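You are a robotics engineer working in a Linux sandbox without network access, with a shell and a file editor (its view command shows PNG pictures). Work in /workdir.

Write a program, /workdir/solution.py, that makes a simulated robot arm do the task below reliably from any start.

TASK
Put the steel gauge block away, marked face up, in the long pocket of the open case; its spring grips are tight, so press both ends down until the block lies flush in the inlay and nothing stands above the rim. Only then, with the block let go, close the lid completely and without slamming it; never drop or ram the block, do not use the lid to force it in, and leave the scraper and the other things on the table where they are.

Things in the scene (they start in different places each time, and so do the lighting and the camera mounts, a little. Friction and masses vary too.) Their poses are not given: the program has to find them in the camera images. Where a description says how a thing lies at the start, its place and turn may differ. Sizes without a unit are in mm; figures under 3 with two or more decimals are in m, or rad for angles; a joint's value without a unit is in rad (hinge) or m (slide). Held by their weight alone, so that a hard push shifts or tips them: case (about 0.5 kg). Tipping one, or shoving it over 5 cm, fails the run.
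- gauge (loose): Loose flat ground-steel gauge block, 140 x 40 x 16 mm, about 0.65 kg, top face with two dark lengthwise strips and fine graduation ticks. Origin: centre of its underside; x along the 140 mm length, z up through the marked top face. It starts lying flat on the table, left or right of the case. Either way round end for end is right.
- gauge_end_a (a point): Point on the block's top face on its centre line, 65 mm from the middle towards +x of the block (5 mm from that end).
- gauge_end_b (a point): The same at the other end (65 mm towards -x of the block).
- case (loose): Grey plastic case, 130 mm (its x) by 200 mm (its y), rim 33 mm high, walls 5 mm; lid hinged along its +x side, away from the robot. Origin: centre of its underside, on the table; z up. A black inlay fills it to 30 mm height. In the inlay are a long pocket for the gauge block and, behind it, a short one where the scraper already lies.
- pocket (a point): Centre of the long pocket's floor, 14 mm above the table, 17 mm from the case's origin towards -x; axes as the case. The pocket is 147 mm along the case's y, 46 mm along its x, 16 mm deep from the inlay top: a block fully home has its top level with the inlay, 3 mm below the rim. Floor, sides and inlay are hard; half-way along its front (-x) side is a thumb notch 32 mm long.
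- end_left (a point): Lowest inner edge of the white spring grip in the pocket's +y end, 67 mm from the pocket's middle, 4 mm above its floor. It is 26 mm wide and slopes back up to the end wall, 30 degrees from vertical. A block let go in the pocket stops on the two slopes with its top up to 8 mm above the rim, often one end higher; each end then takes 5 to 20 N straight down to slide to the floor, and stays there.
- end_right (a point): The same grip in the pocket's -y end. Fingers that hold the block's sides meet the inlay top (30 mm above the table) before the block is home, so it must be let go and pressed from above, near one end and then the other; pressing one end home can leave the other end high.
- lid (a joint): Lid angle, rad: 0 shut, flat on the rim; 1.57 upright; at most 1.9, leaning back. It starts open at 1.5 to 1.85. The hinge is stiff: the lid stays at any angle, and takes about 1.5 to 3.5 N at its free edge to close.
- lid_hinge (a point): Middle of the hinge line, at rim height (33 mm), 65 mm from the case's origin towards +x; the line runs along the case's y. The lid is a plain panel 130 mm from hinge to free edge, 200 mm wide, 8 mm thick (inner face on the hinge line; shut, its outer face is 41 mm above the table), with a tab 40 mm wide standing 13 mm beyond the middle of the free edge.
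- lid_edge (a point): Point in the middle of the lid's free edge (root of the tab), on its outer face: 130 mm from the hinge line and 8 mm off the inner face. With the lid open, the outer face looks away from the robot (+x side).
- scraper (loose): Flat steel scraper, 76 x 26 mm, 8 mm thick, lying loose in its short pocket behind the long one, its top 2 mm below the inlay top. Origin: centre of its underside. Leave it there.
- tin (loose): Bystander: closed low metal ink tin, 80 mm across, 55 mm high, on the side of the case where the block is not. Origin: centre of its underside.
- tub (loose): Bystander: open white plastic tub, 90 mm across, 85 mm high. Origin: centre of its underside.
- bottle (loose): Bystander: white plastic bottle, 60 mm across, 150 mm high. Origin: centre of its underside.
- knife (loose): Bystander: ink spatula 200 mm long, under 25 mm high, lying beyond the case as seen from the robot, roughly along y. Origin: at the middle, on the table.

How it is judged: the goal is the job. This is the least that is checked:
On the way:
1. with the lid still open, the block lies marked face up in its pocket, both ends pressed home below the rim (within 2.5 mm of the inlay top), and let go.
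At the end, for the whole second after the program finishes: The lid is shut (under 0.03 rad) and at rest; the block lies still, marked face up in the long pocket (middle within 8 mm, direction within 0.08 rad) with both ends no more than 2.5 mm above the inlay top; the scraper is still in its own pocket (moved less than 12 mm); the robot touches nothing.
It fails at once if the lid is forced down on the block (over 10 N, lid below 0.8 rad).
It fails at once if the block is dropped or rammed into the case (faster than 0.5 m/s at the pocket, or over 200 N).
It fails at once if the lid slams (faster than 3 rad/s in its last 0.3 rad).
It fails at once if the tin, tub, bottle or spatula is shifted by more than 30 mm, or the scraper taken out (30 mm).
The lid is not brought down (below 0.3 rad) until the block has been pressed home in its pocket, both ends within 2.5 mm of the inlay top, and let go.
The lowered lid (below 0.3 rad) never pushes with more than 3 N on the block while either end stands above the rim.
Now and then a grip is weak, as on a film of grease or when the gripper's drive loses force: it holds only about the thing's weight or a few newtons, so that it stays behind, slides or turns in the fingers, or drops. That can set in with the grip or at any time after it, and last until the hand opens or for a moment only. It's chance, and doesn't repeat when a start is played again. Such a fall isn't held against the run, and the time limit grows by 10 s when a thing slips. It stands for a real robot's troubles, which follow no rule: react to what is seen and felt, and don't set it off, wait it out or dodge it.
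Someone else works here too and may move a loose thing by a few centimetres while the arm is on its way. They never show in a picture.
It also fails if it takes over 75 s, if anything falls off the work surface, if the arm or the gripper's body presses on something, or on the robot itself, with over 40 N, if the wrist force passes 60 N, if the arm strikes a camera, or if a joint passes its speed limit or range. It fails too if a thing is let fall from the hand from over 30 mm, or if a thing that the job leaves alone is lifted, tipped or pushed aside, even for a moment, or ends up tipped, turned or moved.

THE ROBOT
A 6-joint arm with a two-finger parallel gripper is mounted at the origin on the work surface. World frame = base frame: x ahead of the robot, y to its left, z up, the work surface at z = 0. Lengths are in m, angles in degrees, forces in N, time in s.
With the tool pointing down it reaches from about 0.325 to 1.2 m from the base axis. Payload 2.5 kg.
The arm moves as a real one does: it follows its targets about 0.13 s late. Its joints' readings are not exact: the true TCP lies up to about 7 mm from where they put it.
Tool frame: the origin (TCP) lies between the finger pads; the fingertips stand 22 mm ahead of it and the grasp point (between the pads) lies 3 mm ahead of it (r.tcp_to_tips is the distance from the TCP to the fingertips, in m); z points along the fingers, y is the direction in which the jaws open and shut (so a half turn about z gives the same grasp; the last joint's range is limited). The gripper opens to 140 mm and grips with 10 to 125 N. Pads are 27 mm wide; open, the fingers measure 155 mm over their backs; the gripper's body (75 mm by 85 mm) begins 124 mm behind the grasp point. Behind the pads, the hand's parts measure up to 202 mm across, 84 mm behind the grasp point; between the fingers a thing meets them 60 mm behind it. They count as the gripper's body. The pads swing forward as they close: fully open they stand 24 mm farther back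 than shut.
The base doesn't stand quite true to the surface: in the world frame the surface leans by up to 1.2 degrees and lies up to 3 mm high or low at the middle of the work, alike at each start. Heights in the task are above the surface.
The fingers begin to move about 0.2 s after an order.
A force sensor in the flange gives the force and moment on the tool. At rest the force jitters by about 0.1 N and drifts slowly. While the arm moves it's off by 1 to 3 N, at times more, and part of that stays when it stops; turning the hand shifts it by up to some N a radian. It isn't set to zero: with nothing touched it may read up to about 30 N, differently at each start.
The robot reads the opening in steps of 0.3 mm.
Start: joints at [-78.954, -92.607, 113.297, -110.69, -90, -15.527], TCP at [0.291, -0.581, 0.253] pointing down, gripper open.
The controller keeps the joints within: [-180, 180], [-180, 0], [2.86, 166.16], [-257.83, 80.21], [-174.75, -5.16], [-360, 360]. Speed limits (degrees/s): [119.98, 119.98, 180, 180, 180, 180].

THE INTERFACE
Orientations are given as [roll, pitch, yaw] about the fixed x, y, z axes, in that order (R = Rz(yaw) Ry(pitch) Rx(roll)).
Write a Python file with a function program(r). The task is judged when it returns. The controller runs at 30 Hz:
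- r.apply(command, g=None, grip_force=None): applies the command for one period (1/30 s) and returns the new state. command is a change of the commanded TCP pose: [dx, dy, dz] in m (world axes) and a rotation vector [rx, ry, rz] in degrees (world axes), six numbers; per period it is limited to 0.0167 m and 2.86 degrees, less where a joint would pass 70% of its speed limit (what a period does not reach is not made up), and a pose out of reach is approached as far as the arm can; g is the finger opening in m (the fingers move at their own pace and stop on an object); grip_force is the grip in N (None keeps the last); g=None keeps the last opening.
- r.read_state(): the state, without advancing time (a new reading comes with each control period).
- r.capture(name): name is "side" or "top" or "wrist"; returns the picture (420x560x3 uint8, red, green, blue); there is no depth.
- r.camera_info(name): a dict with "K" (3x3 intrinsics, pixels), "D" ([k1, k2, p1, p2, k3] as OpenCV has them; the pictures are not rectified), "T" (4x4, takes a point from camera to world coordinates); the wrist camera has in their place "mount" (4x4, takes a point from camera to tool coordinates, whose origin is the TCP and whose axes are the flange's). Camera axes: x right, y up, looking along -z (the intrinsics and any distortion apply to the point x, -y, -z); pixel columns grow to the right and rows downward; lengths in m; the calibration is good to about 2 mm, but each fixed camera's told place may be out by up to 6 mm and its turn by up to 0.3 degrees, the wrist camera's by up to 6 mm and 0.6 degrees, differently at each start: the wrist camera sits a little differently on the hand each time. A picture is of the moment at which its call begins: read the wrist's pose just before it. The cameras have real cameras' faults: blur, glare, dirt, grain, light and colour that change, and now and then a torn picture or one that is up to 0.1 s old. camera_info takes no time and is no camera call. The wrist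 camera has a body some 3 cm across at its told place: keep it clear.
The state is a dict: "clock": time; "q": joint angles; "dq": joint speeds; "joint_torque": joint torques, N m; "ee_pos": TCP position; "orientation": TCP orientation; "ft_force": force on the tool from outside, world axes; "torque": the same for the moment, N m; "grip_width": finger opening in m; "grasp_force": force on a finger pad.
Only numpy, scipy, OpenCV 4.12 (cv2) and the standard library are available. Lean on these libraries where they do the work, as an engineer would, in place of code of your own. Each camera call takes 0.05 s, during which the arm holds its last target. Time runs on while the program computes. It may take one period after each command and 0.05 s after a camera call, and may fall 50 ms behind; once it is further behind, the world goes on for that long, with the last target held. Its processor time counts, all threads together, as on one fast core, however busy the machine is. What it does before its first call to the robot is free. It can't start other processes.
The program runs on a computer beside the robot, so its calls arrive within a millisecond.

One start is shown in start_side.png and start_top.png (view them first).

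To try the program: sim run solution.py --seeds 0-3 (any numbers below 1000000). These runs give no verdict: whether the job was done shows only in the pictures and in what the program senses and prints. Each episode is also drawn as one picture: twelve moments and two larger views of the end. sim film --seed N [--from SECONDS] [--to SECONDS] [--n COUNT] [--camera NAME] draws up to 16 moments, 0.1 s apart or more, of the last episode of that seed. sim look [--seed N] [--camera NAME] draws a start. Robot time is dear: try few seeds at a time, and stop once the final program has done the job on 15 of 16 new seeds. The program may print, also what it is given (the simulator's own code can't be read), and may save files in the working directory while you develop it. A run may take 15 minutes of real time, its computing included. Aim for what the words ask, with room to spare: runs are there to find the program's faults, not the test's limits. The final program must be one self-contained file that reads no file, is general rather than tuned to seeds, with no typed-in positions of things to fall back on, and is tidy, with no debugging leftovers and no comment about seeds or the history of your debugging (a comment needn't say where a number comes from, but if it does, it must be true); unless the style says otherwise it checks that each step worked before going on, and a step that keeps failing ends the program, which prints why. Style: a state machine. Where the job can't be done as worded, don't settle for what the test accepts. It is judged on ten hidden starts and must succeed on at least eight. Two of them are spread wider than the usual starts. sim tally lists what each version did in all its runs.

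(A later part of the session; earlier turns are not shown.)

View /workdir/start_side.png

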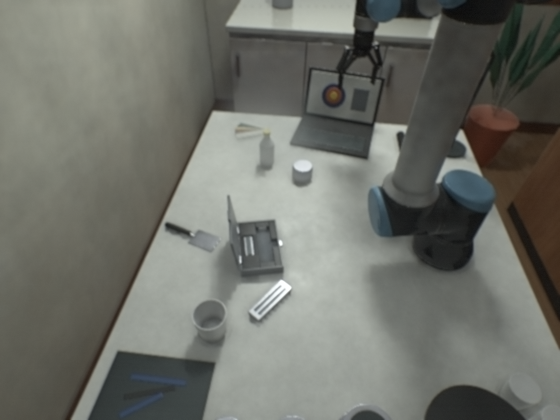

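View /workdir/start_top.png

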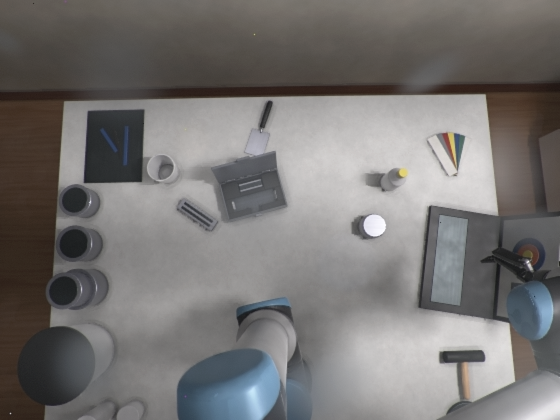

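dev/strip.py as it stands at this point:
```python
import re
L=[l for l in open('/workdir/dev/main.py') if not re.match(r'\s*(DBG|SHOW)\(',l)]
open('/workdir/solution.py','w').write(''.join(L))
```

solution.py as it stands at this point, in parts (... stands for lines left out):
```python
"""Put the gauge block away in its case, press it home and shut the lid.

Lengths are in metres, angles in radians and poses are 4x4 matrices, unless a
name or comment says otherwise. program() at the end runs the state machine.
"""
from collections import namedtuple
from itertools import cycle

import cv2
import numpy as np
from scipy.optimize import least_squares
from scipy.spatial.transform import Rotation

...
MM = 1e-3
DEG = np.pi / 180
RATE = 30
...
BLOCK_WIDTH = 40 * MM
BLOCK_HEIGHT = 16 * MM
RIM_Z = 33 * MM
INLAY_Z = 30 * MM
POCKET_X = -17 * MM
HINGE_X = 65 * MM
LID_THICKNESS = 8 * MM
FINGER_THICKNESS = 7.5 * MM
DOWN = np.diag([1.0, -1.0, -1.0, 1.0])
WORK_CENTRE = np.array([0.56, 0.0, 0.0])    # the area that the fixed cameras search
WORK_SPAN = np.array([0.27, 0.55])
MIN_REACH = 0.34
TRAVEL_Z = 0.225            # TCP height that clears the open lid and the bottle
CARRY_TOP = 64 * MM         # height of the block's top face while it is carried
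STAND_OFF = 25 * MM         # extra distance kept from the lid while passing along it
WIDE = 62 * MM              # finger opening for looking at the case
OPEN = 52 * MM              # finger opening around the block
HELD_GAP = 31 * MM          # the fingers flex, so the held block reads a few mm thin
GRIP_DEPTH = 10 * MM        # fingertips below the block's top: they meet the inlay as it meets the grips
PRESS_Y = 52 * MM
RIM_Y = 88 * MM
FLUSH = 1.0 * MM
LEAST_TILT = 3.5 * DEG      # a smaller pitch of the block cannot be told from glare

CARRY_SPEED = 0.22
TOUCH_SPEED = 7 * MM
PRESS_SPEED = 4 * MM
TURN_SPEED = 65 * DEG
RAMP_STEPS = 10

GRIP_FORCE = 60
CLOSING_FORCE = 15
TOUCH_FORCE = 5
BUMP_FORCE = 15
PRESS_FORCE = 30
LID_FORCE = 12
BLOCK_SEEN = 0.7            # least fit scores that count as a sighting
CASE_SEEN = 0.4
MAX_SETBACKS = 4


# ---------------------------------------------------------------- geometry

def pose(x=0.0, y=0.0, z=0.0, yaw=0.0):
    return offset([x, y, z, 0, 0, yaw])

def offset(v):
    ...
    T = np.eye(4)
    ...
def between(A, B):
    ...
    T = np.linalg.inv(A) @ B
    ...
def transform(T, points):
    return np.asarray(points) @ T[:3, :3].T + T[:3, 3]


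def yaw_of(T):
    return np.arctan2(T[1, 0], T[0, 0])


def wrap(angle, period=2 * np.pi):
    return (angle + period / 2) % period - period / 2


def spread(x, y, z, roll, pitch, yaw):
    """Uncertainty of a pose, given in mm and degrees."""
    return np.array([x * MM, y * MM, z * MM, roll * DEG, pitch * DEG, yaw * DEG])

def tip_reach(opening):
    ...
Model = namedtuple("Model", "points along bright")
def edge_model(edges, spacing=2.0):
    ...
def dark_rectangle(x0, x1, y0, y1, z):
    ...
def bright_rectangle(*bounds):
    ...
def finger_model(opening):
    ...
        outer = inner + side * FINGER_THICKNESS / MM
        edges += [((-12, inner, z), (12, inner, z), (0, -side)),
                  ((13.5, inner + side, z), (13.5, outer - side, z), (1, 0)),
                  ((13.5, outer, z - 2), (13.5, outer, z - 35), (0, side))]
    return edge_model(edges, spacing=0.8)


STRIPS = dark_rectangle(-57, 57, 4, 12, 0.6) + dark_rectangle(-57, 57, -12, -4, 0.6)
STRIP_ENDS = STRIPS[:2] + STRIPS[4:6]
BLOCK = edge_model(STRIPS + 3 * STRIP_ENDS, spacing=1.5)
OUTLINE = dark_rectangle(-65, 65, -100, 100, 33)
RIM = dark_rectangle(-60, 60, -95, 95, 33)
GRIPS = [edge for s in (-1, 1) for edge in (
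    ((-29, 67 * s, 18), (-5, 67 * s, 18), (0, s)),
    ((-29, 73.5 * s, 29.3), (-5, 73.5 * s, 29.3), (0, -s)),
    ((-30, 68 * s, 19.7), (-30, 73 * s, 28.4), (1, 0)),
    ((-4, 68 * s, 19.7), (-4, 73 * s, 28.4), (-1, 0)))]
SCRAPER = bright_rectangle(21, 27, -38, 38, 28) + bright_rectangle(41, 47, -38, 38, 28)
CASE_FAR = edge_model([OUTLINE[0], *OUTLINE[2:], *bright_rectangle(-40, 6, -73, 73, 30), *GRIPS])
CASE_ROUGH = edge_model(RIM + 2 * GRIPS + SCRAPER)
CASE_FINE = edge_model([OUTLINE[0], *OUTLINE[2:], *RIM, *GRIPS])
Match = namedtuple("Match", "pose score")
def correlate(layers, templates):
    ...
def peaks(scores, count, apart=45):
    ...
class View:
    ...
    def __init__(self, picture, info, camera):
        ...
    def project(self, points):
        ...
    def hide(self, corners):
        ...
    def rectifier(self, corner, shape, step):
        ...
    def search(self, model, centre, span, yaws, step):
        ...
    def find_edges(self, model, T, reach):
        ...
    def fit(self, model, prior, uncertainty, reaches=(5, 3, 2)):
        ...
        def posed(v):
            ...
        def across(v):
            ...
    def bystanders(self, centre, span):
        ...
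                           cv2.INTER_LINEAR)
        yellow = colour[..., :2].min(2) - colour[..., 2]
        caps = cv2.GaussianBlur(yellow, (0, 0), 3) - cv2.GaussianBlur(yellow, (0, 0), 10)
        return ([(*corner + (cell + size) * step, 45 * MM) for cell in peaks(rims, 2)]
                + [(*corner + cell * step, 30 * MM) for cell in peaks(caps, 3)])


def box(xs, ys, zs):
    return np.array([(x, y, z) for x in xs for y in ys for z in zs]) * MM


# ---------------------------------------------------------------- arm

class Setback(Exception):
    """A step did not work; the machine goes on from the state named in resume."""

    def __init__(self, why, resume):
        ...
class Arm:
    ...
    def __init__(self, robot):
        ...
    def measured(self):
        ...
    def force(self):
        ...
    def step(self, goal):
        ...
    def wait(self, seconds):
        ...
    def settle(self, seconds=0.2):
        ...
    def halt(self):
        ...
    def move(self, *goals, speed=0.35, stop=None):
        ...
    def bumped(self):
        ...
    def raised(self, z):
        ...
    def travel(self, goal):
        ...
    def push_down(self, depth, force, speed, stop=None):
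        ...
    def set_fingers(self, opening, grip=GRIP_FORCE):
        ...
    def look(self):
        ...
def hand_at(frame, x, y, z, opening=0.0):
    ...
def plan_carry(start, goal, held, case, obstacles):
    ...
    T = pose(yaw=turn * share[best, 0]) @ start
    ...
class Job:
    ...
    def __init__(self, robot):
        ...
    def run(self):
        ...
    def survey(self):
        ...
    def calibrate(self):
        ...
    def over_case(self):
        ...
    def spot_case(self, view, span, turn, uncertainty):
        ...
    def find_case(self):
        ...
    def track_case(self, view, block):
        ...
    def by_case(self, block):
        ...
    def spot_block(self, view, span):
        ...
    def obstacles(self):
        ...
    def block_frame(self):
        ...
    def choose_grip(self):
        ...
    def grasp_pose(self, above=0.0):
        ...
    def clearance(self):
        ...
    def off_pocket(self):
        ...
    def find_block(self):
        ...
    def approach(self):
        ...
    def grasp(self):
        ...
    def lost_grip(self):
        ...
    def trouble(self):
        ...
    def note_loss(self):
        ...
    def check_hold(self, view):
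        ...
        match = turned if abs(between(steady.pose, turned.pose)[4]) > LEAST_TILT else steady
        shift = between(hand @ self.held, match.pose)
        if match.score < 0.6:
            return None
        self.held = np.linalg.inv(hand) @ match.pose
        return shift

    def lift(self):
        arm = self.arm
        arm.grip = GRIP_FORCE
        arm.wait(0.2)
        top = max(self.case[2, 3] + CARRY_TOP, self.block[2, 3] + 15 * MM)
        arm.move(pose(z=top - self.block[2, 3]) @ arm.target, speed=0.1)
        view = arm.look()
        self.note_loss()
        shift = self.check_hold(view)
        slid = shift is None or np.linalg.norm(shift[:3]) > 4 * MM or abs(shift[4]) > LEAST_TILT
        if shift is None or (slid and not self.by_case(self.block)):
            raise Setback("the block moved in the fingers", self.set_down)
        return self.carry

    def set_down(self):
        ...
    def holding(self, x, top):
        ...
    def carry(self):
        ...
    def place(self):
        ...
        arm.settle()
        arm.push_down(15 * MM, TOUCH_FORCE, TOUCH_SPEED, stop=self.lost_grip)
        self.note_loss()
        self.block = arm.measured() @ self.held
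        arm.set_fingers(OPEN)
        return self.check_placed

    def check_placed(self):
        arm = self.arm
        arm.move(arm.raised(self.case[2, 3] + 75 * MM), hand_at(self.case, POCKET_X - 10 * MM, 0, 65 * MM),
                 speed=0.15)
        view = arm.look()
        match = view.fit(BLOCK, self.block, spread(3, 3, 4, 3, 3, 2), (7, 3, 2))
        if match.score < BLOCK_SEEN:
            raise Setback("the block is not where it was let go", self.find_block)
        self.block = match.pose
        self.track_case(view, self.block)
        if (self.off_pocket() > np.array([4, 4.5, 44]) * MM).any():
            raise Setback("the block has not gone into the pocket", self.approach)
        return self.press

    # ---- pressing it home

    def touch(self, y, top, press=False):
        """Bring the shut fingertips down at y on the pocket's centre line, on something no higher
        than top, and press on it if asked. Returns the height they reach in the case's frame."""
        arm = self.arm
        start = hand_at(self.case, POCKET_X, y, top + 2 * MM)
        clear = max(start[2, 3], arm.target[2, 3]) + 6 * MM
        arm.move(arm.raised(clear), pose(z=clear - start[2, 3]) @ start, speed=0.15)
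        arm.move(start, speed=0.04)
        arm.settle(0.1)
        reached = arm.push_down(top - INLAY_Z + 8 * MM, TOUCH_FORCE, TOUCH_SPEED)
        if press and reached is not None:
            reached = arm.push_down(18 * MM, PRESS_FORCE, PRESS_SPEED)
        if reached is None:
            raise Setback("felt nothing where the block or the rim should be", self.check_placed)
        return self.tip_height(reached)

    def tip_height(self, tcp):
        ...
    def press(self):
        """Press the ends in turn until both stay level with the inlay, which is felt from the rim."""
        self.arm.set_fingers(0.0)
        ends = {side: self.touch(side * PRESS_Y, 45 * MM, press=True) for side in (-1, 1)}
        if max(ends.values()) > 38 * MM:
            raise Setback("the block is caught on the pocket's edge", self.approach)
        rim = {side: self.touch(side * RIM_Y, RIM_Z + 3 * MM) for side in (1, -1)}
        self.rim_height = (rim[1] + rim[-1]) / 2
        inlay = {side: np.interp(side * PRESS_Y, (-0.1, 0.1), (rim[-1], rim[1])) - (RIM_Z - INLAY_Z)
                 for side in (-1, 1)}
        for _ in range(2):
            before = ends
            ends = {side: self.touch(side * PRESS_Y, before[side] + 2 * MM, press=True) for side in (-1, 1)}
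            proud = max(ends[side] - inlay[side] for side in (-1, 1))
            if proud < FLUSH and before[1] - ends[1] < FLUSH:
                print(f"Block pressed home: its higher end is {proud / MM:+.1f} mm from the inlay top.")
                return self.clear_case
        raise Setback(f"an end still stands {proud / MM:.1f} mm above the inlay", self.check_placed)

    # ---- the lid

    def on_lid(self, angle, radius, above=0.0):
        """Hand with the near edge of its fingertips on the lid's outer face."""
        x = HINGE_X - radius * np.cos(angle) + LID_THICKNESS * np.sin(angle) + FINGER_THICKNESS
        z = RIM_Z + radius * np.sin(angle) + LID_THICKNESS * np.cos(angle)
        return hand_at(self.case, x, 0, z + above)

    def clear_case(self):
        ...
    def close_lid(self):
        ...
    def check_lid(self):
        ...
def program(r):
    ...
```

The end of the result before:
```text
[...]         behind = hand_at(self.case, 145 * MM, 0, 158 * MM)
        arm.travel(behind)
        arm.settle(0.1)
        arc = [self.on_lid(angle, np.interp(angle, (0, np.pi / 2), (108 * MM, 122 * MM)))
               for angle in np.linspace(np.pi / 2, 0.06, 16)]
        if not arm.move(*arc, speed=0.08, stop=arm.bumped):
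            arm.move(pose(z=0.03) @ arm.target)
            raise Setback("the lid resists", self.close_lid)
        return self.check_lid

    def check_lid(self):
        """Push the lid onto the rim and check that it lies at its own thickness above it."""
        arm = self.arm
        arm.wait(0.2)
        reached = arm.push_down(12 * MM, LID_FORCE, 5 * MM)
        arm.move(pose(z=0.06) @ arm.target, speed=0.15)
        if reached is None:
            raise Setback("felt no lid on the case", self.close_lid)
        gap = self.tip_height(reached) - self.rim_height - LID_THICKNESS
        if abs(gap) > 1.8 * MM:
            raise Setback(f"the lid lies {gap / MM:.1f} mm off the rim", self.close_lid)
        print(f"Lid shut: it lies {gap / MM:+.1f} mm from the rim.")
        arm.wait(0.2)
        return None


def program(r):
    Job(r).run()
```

```bash
cd /workdir; python3 - <<'E'
exec(open('dev/ed.py').read())
rep('''def wrap(angle, period=2 * np.pi):
    return (angle + period / 2) % period - period / 2
''','''def wrap(angle):
    return (angle + np.pi) % (2 * np.pi) - np.pi


def box(xs, ys, zs):
    """Corners of a box whose bounds are given in mm."""
    return np.array(list(product(xs, ys, zs))) * MM
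''')
rep('''def box(xs, ys, zs):
    return np.array([(x, y, z) for x in xs for y in ys for z in zs]) * MM


''','')
rep("import cycle","import cycle, product")
rep("def touch(self, y, top, press=False):","def touch(self, y, top, force=None):")
rep("and press on it if asked. Returns the height they reach in the case's frame.","and press with the force given. Returns the height they reach in the case's frame.")
rep("clear = max(start[2, 3], arm.target[2, 3]) + 6 * MM","clear = hand_at(self.case, POCKET_X, y, max(top + 5 * MM, 46 * MM))[2, 3]")
rep("if press and reached is not None:","if force and reached is not None:")
rep("arm.push_down(18 * MM, PRESS_FORCE, PRESS_SPEED)","arm.push_down(18 * MM, force, PRESS_SPEED)")
rep("round(y * 1e3), press,","round(y * 1e3), force,")
rep("45 * MM, press=True)","45 * MM, PRESS_FORCE)")
rep("self.touch(side * RIM_Y, RIM_Z + 3 * MM)","self.touch(side * RIM_Y, max(ends.values()) + 5 * MM)")
rep("        for _ in range(2):\n            before = ends","        for force in (PRESS_FORCE, HARD_PRESS_FORCE):\n            before = ends")
rep("before[side] + 2 * MM, press=True)","before[side] + 2 * MM, force)")
rep("PRESS_FORCE = 30\n","PRESS_FORCE = 30\nHARD_PRESS_FORCE = 37\n")
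rep("def on_lid(self, angle, radius, above=0.0):","def on_lid(self, angle, radius):")
rep("z = RIM_Z + radius * np.sin(angle)","z = self.rim_height + radius * np.sin(angle)")
rep("x, 0, z + above)","x, 0, z)")
rep('''    def check_placed(self):
        arm = self.arm
''','''    def check_placed(self):
        """Look whether the block lies face up in the pocket, on the grips or lower."""
        arm = self.arm
        arm.opening = OPEN
''')
rep('''    def lift(self):
''','''    def lift(self):
        """Tighten the grip, lift, and see that the block has come along unmoved."""
''')
rep("PRESS_Y = 52 * MM\nRIM_Y = 88 * MM\nFLUSH = 1.0 * MM\n","PRESS_Y = 52 * MM           # where the block's ends are pressed, from the pocket's middle\nRIM_Y = 88 * MM             # where the fingertips meet the rim and nothing else\nFLUSH = 1.0 * MM            # most that a pressed end may stand above the inlay\n")
rep("RAMP_STEPS = 10\n","RAMP_STEPS = 10             # control periods over which a move is smoothed\n")
rep("GRIP_FORCE = 60\n","GRIP_FORCE = 60             # forces in N\n")
rep("LID_FORCE = 12\n","LID_FORCE = 12\n\n")
rep("MAX_SETBACKS = 4\n","MAX_SETBACKS = 4            # failures of one state that end the program\n")
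rep("STRIPS = dark","# A repeated edge counts for more. The case's rear outer edge is left out: the lid hides it.\nSTRIPS = dark")
save()
E
python3 dev/strip.py; sed -n 355,590p solution.py; sim run solution.py --seeds 100-107
```

```text
            self.step(pose(*way / count) @ self.target)

    def move(self, *goals, speed=0.35, stop=None):
        """Go through the goals in one smooth run. Returns False if stop() cut it short."""
        knots = [self.target, *goals]
        hops = np.array([between(a, b) for a, b in zip(knots, goals)])
        lengths = np.linalg.norm(hops[:, :3], axis=1)
        times = np.maximum(lengths / speed, np.linalg.norm(hops[:, 3:], axis=1) / TURN_SPEED) + 1e-6
        ends = np.cumsum(times)
        window = np.hanning(RAMP_STEPS + 2)[1:-1]
        count = int(np.ceil(ends[-1] * RATE))
        cruise = np.linspace(0, ends[-1], count + 1)
        leg = np.minimum(np.searchsorted(ends, cruise), len(goals) - 1)
        path = np.array([knots[i] @ offset(hops[i] * (1 - (ends[i] - t) / times[i]))
                         for i, t in zip(leg, cruise)])
        for k in range(count + RAMP_STEPS - 1):
            near = path[np.clip(k + 2 - RAMP_STEPS + np.arange(RAMP_STEPS), 0, count)]
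            goal = pose(*np.average(near[:, :3, 3], 0, window))
            goal[:3, :3] = Rotation.from_matrix(near[:, :3, :3]).mean(window).as_matrix()
            self.step(goal)
            if stop and stop():
                self.halt()
                return False
        return True

    def bumped(self):
        return np.linalg.norm(self.force()) > BUMP_FORCE

    def raised(self, z):
        """The present target, raised to at least height z."""
        return pose(z=max(0, z - self.target[2, 3])) @ self.target

    def travel(self, goal):
        """Go to goal over the top of everything on the table."""
        self.move(self.raised(TRAVEL_Z), pose(z=max(0, TRAVEL_Z - goal[2, 3])) @ goal, goal)

    def push_down(self, depth, force, speed, stop=None):
        """Sink until the upward force is reached or stop() is true, then back off. Returns the TCP
        position there, or None if depth was used up. The contact is very stiff, so the arm slows as
        the force builds up; it also steers against the sideways give of its loaded joints."""
        line = self.target[:2, 3]
        floor = self.target[2, 3] - depth
        while self.target[2, 3] > floor:
            felt, tcp = self.force()[2], self.state["ee_pos"]
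            if felt > force or (stop and stop()):
                self.step(pose(*np.r_[line, tcp[2] + 0.5 * MM] - self.target[:3, 3]) @ self.target)
                return tcp
            rate = min(speed, (force + 14 - felt) * 0.11 * MM) if felt > TOUCH_FORCE else speed
            self.step(pose(*0.25 * (line - tcp[:2]), -rate / RATE) @ self.target)
        return None

    def set_fingers(self, opening, grip=GRIP_FORCE):
        """Order an opening and wait for the fingers to come to rest; returns the gap."""
        self.opening, self.grip = opening, grip
        self.wait(0.3)
        for _ in range(RATE):
            before = self.state["grip_width"]
            self.wait(2 / RATE)
            if abs(self.state["grip_width"] - before) < 0.2 * MM:
                break
        return self.state["grip_width"]

    def look(self):
        """A wrist view from rest, with the fingers masked out."""
        self.settle(0.25)
        hand = self.measured()
        picture = np.mean([self.robot.capture("wrist") for _ in range(2)], 0)
        view = View(picture, self.wrist, hand @ self.mount)
        gap = self.state["grip_width"] / MM / 2
        tip = tip_reach(self.state["grip_width"]) / MM
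        for s in (-1, 1):
            view.hide(transform(hand, box((-14, 14), (s * gap, s * (gap + 8)), (tip, tip - 66))))
            view.hide(transform(hand, np.r_[box((-19, 19), (s * (gap + 2), s * (gap + 34)), (tip - 66,)),
                                            box((-19, 19), (s * 11, s * 66), (-140,))]))
        return view


def hand_at(frame, x, y, z, opening=0.0):
    """Hand pointing down with its fingertips at (x, y, z) in frame and its jaws along the frame's x."""
    return pose(*transform(frame, (x, y, z)) + (0, 0, tip_reach(opening)), yaw_of(frame) - np.pi / 2) @ DOWN


def plan_carry(start, goal, held, case, obstacles):
    """Via pose for a low, level carry that keeps block and hand away from (x, y, radius) discs.

    The turn is made on the way to the via point, after it, or half and half. Where there is room
    the block enters the case end first: one that fell along a wall's edge would roll onto its side.
    Points in the plane are complex numbers.
    """
    origin, heading = complex(*case[:2, 3]), np.exp(1j * yaw_of(case))
    a, b = complex(*start[:2, 3]), complex(*goal[:2, 3])
    turn = wrap(yaw_of(goal) - yaw_of(start))
    dx, dy, share = (v.reshape(-1, 1) for v in np.meshgrid(
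        np.linspace(-0.2, 0, 11), np.linspace(-0.42, 0.42, 29), (0, 0.5, 1)))
    via = b + heading * (dx + 1j * dy)
    u = np.linspace(0, 1, 14)
    centres = np.hstack([a + (via - a) * u, via + (b - via) * u])
    to_turn = turn * (1 - np.hstack([share * u, share + (1 - share) * u]))
    body = np.r_[np.linspace(-55, 55, 5) * MM + held[0, 3], -45j * MM, 45j * MM]
    swept = centres[..., None] + np.exp(1j * (yaw_of(goal) - to_turn))[..., None] * body

    gaps = np.array([abs(swept - complex(x, y)).min(2) - radius - 26 * MM for x, y, radius in obstacles])
    wanted = np.minimum(25 * MM, np.minimum(gaps[..., :1], gaps[..., -1:]))
    crowding = np.maximum(wanted - gaps, 0).max(2).sum(0) + np.maximum(MIN_REACH - abs(centres), 0).max(1)

    block = (swept[..., :5] - origin) / heading
    over_case = ((abs(block.real) < 85 * MM) & (abs(block.imag) < 120 * MM)).any(2)
    risky = over_case & ((block.real.min(2) < -52 * MM) | (abs(to_turn) > 20 * DEG))
    legs = np.hstack([np.maximum(abs(via - a) / CARRY_SPEED, abs(turn) * share / TURN_SPEED),
                      np.maximum(abs(b - via) / CARRY_SPEED, abs(turn) * (1 - share) / TURN_SPEED)])
    seconds = (np.repeat(legs, len(u), 1) * (1 + 8 * risky)).sum(1) / len(u)

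    best = np.argmin(seconds + 2 * (abs(via - a) + abs(b - via))[:, 0] + 1000 * crowding)
    T = pose(yaw=turn * share[best, 0]) @ start
    T[:2, 3] = via[best, 0].real, via[best, 0].imag
    return T


# ---------------------------------------------------------------- the job

class Job:
    """Each state is a method that returns the next state or raises a Setback."""

    def __init__(self, robot):
        self.robot = robot
        self.arm = Arm(robot)
        self.home = self.arm.target
        self.cameras = cycle(("top", "side"))
        self.calibrated = self.case_measured = False
        self.case = None        # pose of the case
        self.block = None       # pose of the block as last seen or let go
        self.held = None        # pose of the block in the tool frame
        self.grip_shift = 0.0   # where it is gripped, from its middle
        self.bystanders = []
        self.rim_height = None  # by touch, in the case's frame

    def run(self):
        state, setbacks = self.survey, {}
        while state:
            try:
                state = state()
            except Setback as setback:
                name = state.__name__
                setbacks[name] = setbacks.get(name, 0) + 1
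                print(f"{self.arm.state['clock']:.1f} s, {name}: {setback}")
                if setbacks[name] >= MAX_SETBACKS:
                    print(f"Giving up: {name} keeps failing.")
                    return
                state = setback.resume
        print(f"Done after {self.arm.state['clock']:.1f} s.")

    # ---- finding things

    def survey(self):
        """Find everything roughly with a fixed camera, the arm out of its way.
        The top camera is tried first, and each further survey changes cameras."""
        if np.linalg.norm(between(self.arm.target, self.home)[:3]) > 0.01:
            self.arm.travel(self.home)
            self.arm.settle()
        name = next(self.cameras)
        info = self.robot.camera_info(name)
        view = View(np.mean([self.robot.capture(name) for _ in range(2)], 0), info, info["T"])
        if name == "top":
            self.bystanders = view.bystanders(WORK_CENTRE, WORK_SPAN)
        case = view.search(CASE_FAR, WORK_CENTRE, WORK_SPAN * (1, 0.7), np.arange(-48, 49, 6) * DEG, 4 * MM)
        block = view.search(BLOCK, WORK_CENTRE + (0, 0, BLOCK_HEIGHT), WORK_SPAN,
                            np.arange(0, 180, 6) * DEG, 3 * MM)
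        if block.score > 0.52:
            self.block = block.pose
        if case.score > 0.3 and not self.case_measured:
            self.case = case.pose
        if self.case is None or self.block is None:
            raise Setback(f"the case or the block is not to be seen in the {name} camera", self.survey)
        if self.case_measured:
            return self.find_block
        return self.find_case if self.calibrated else self.calibrate

    def calibrate(self):
        """Correct the wrist camera's mount from where the finger pads appear.
        The median of pictures from three places leaves only the fingers sharp."""
        arm = self.arm
        arm.opening = WIDE
        start = arm.target
        hop = between(start, self.over_case())
        pictures = []
        for share in (0.35, 0.55, 0.75):
            arm.move(start @ offset(hop * share))
            pictures.append(self.robot.capture("wrist"))
        view = View(np.median(pictures, 0), arm.wrist, arm.wrist["mount"])
        fingers = finger_model(arm.state["grip_width"])
        rough = view.search(fingers, np.zeros(3), 12 * MM, [0.0], 0.7 * MM)
        fine = view.fit(fingers, rough.pose, spread(5, 5, 5, 0.2, 0.2, 0.6))
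        if fine.score < 0.6:
            arm.move(self.home)
            raise Setback("the fingers are not clear in the wrist camera", self.calibrate)
        arm.mount = np.linalg.inv(fine.pose) @ arm.wrist["mount"]
        self.calibrated = True
        return self.find_case

    def over_case(self):
        """Hand pose from which the whole case shows beyond the fingertips."""
        return hand_at(self.case, POCKET_X - 10 * MM, 55 * MM, TRAVEL_Z - tip_reach(0))

    def spot_case(self, view, span, turn, uncertainty):
        """Search a wrist view for the case around its last known pose."""
        rough = view.search(CASE_ROUGH, self.case[:3, 3], span,
                            yaw_of(self.case) + np.arange(-turn, turn + 1, 2) * DEG, 2 * MM)
        fine = view.fit(CASE_FINE, rough.pose, uncertainty, (3, 3, 2))
        return fine

    def find_case(self):
        """Measure the case from high up and again from close by."""
        arm = self.arm
        arm.opening = WIDE
        arm.travel(self.over_case())
        far = self.spot_case(arm.look(), 60 * MM, 16, spread(3, 3, 5, 0.2, 0.2, 1.5))
        if far.score < CASE_SEEN:
            raise Setback("the case is not where the fixed cameras showed it", self.survey)
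        self.case = far.pose
        close = hand_at(self.case, POCKET_X - 15 * MM, 20 * MM, 75 * MM, WIDE)
        arm.move(pose(z=0.1) @ close, close)
        near = self.spot_case(arm.look(), 30 * MM, 4, spread(3, 3, 2, 0.2, 0.2, 1.5))
        if near.score < CASE_SEEN:
            raise Setback("the case is not clear from close by", self.find_case)
        self.case, self.case_measured = near.pose, True
        return self.find_block

    def track_case(self, view, block):
        """Check that the case is still in its place, and follow it if not."""
        view.hide(transform(block, box((-70, 70), (-20, 20), (-16, 0))))
        level = spread(3, 3, 0.3, 0.1, 0.1, 1.5)
        stayed = view.fit(CASE_FINE, self.case, level, (3, 3, 2))
        moved = self.spot_case(view, 45 * MM, 12, level)
        match = moved if moved.score > stayed.score + 0.1 else stayed
        if match.score > CASE_SEEN:
            self.case = match.pose
seed 100: ran (54.13 s, 0.78 s of it while the program computed)
  peaks (forces smoothed over 0.04 s; joint_speed as a share of its limit): {'wrist_N': 32.08, 'joint_speed': 0.33}
  printed:
    Block pressed home: its higher end is -0.2 mm from the inlay top.
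    Lid shut: it lies +0.1 mm from the rim.
    Done after 52.8 s.
seed 101: ran (54.11 s, 0.72 s of it while the program computed)
  peaks (forces smoothed over 0.04 s; joint_speed as a share of its limit): {'wrist_N': 31.1, 'joint_speed': 0.57}
  printed:
    Block pressed home: its higher end is -0.3 mm from the inlay top.
    Lid shut: it lies +0.1 mm from the rim.
    Done after 52.8 s.
seed 102: ran (52.72 s, 0.77 s of it while the program computed)
  peaks (forces smoothed over 0.04 s; joint_speed as a share of its limit): {'wrist_N': 33.07, 'joint_speed': 0.41}; upsets: ['gauge was moved 26 mm at 6.2 s']
  printed:
    Block pressed home: its higher end is -0.1 mm from the inlay top.
    Lid shut: it lies +0.1 mm from the rim.
    Done after 51.4 s.
seed 103: ran (53.86 s, 0.74 s of it while the program computed)
  peaks (forces smoothed over 0.04 s; joint_speed as a share of its limit): {'wrist_N': 31.11, 'joint_speed': 0.52}; upsets: ['gauge was moved 18 mm at 6.3 s']
  printed:
    Block pressed home: its higher end is -0.2 mm from the inlay top.
    Lid shut: it lies +0.1 mm from the rim.
    Done after 52.6 s.
seed 104: ran (52.92 s, 0.73 s of it while the program computed)
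  peaks (forces smoothed over 0.04 s; joint_speed as a share of its limit): {'wrist_N': 32.37, 'joint_speed': 0.55}
  printed:
    Block pressed home: its higher end is -0.1 mm from the inlay top.
    Lid shut: it lies +0.2 mm from the rim.
    Done after 51.6 s.
seed 105: ran (53.69 s, 0.71 s of it while the program computed)
  peaks (forces smoothed over 0.04 s; joint_speed as a share of its limit): {'wrist_N': 31.54, 'joint_speed': 0.33}; upsets: ['gauge was moved 29 mm at 6.8 s']
  printed:
    Block pressed home: its higher end is -0.1 mm from the inlay top.
    Lid shut: it lies +0.1 mm from the rim.
    Done after 52.4 s.
seed 106: ran (90.06 s, 4.11 s of it while the program computed)
  peaks (forces smoothed over 0.04 s; joint_speed as a share of its limit): {'wrist_N': 32.06, 'joint_speed': 0.39}
  printed:
    20.0 s, check_placed: the block has not gone into the pocket
    31.6 s, check_placed: the block has not gone into the pocket
    43.5 s, check_placed: the block has not gone into the pocket
    Block pressed home: its higher end is -0.1 mm from the inlay top.
    Lid shut: it lies +0.2 mm from the rim.
    Done after 88.8 s.
seed 107: stopped at 75.00 s: out of time (75.0 s, 0.78 s of it while the program computed)
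  peaks (forces smoothed over 0.04 s; joint_speed as a share of its limit): {'wrist_N': 37.46, 'joint_speed': 0.49}
  printed:
    51.4 s, press: an end still stands 1.9 mm above the inlay
seed 100 drawn, picture: /workdir/pics/film_42_100.png
seed 101 drawn, picture: /workdir/pics/film_42_101.png
seed 102 drawn, picture: /workdir/pics/film_42_102.png
seed 103 drawn, picture: /workdir/pics/film_42_103.png
seed 104 drawn, picture: /workdir/pics/film_42_104.png
seed 105 drawn, picture: /workdir/pics/film_42_105.png
seed 106 drawn, picture: /workdir/pics/film_42_106.png
seed 107 drawn, picture: /workdir/pics/film_42_107.png
8 run
```

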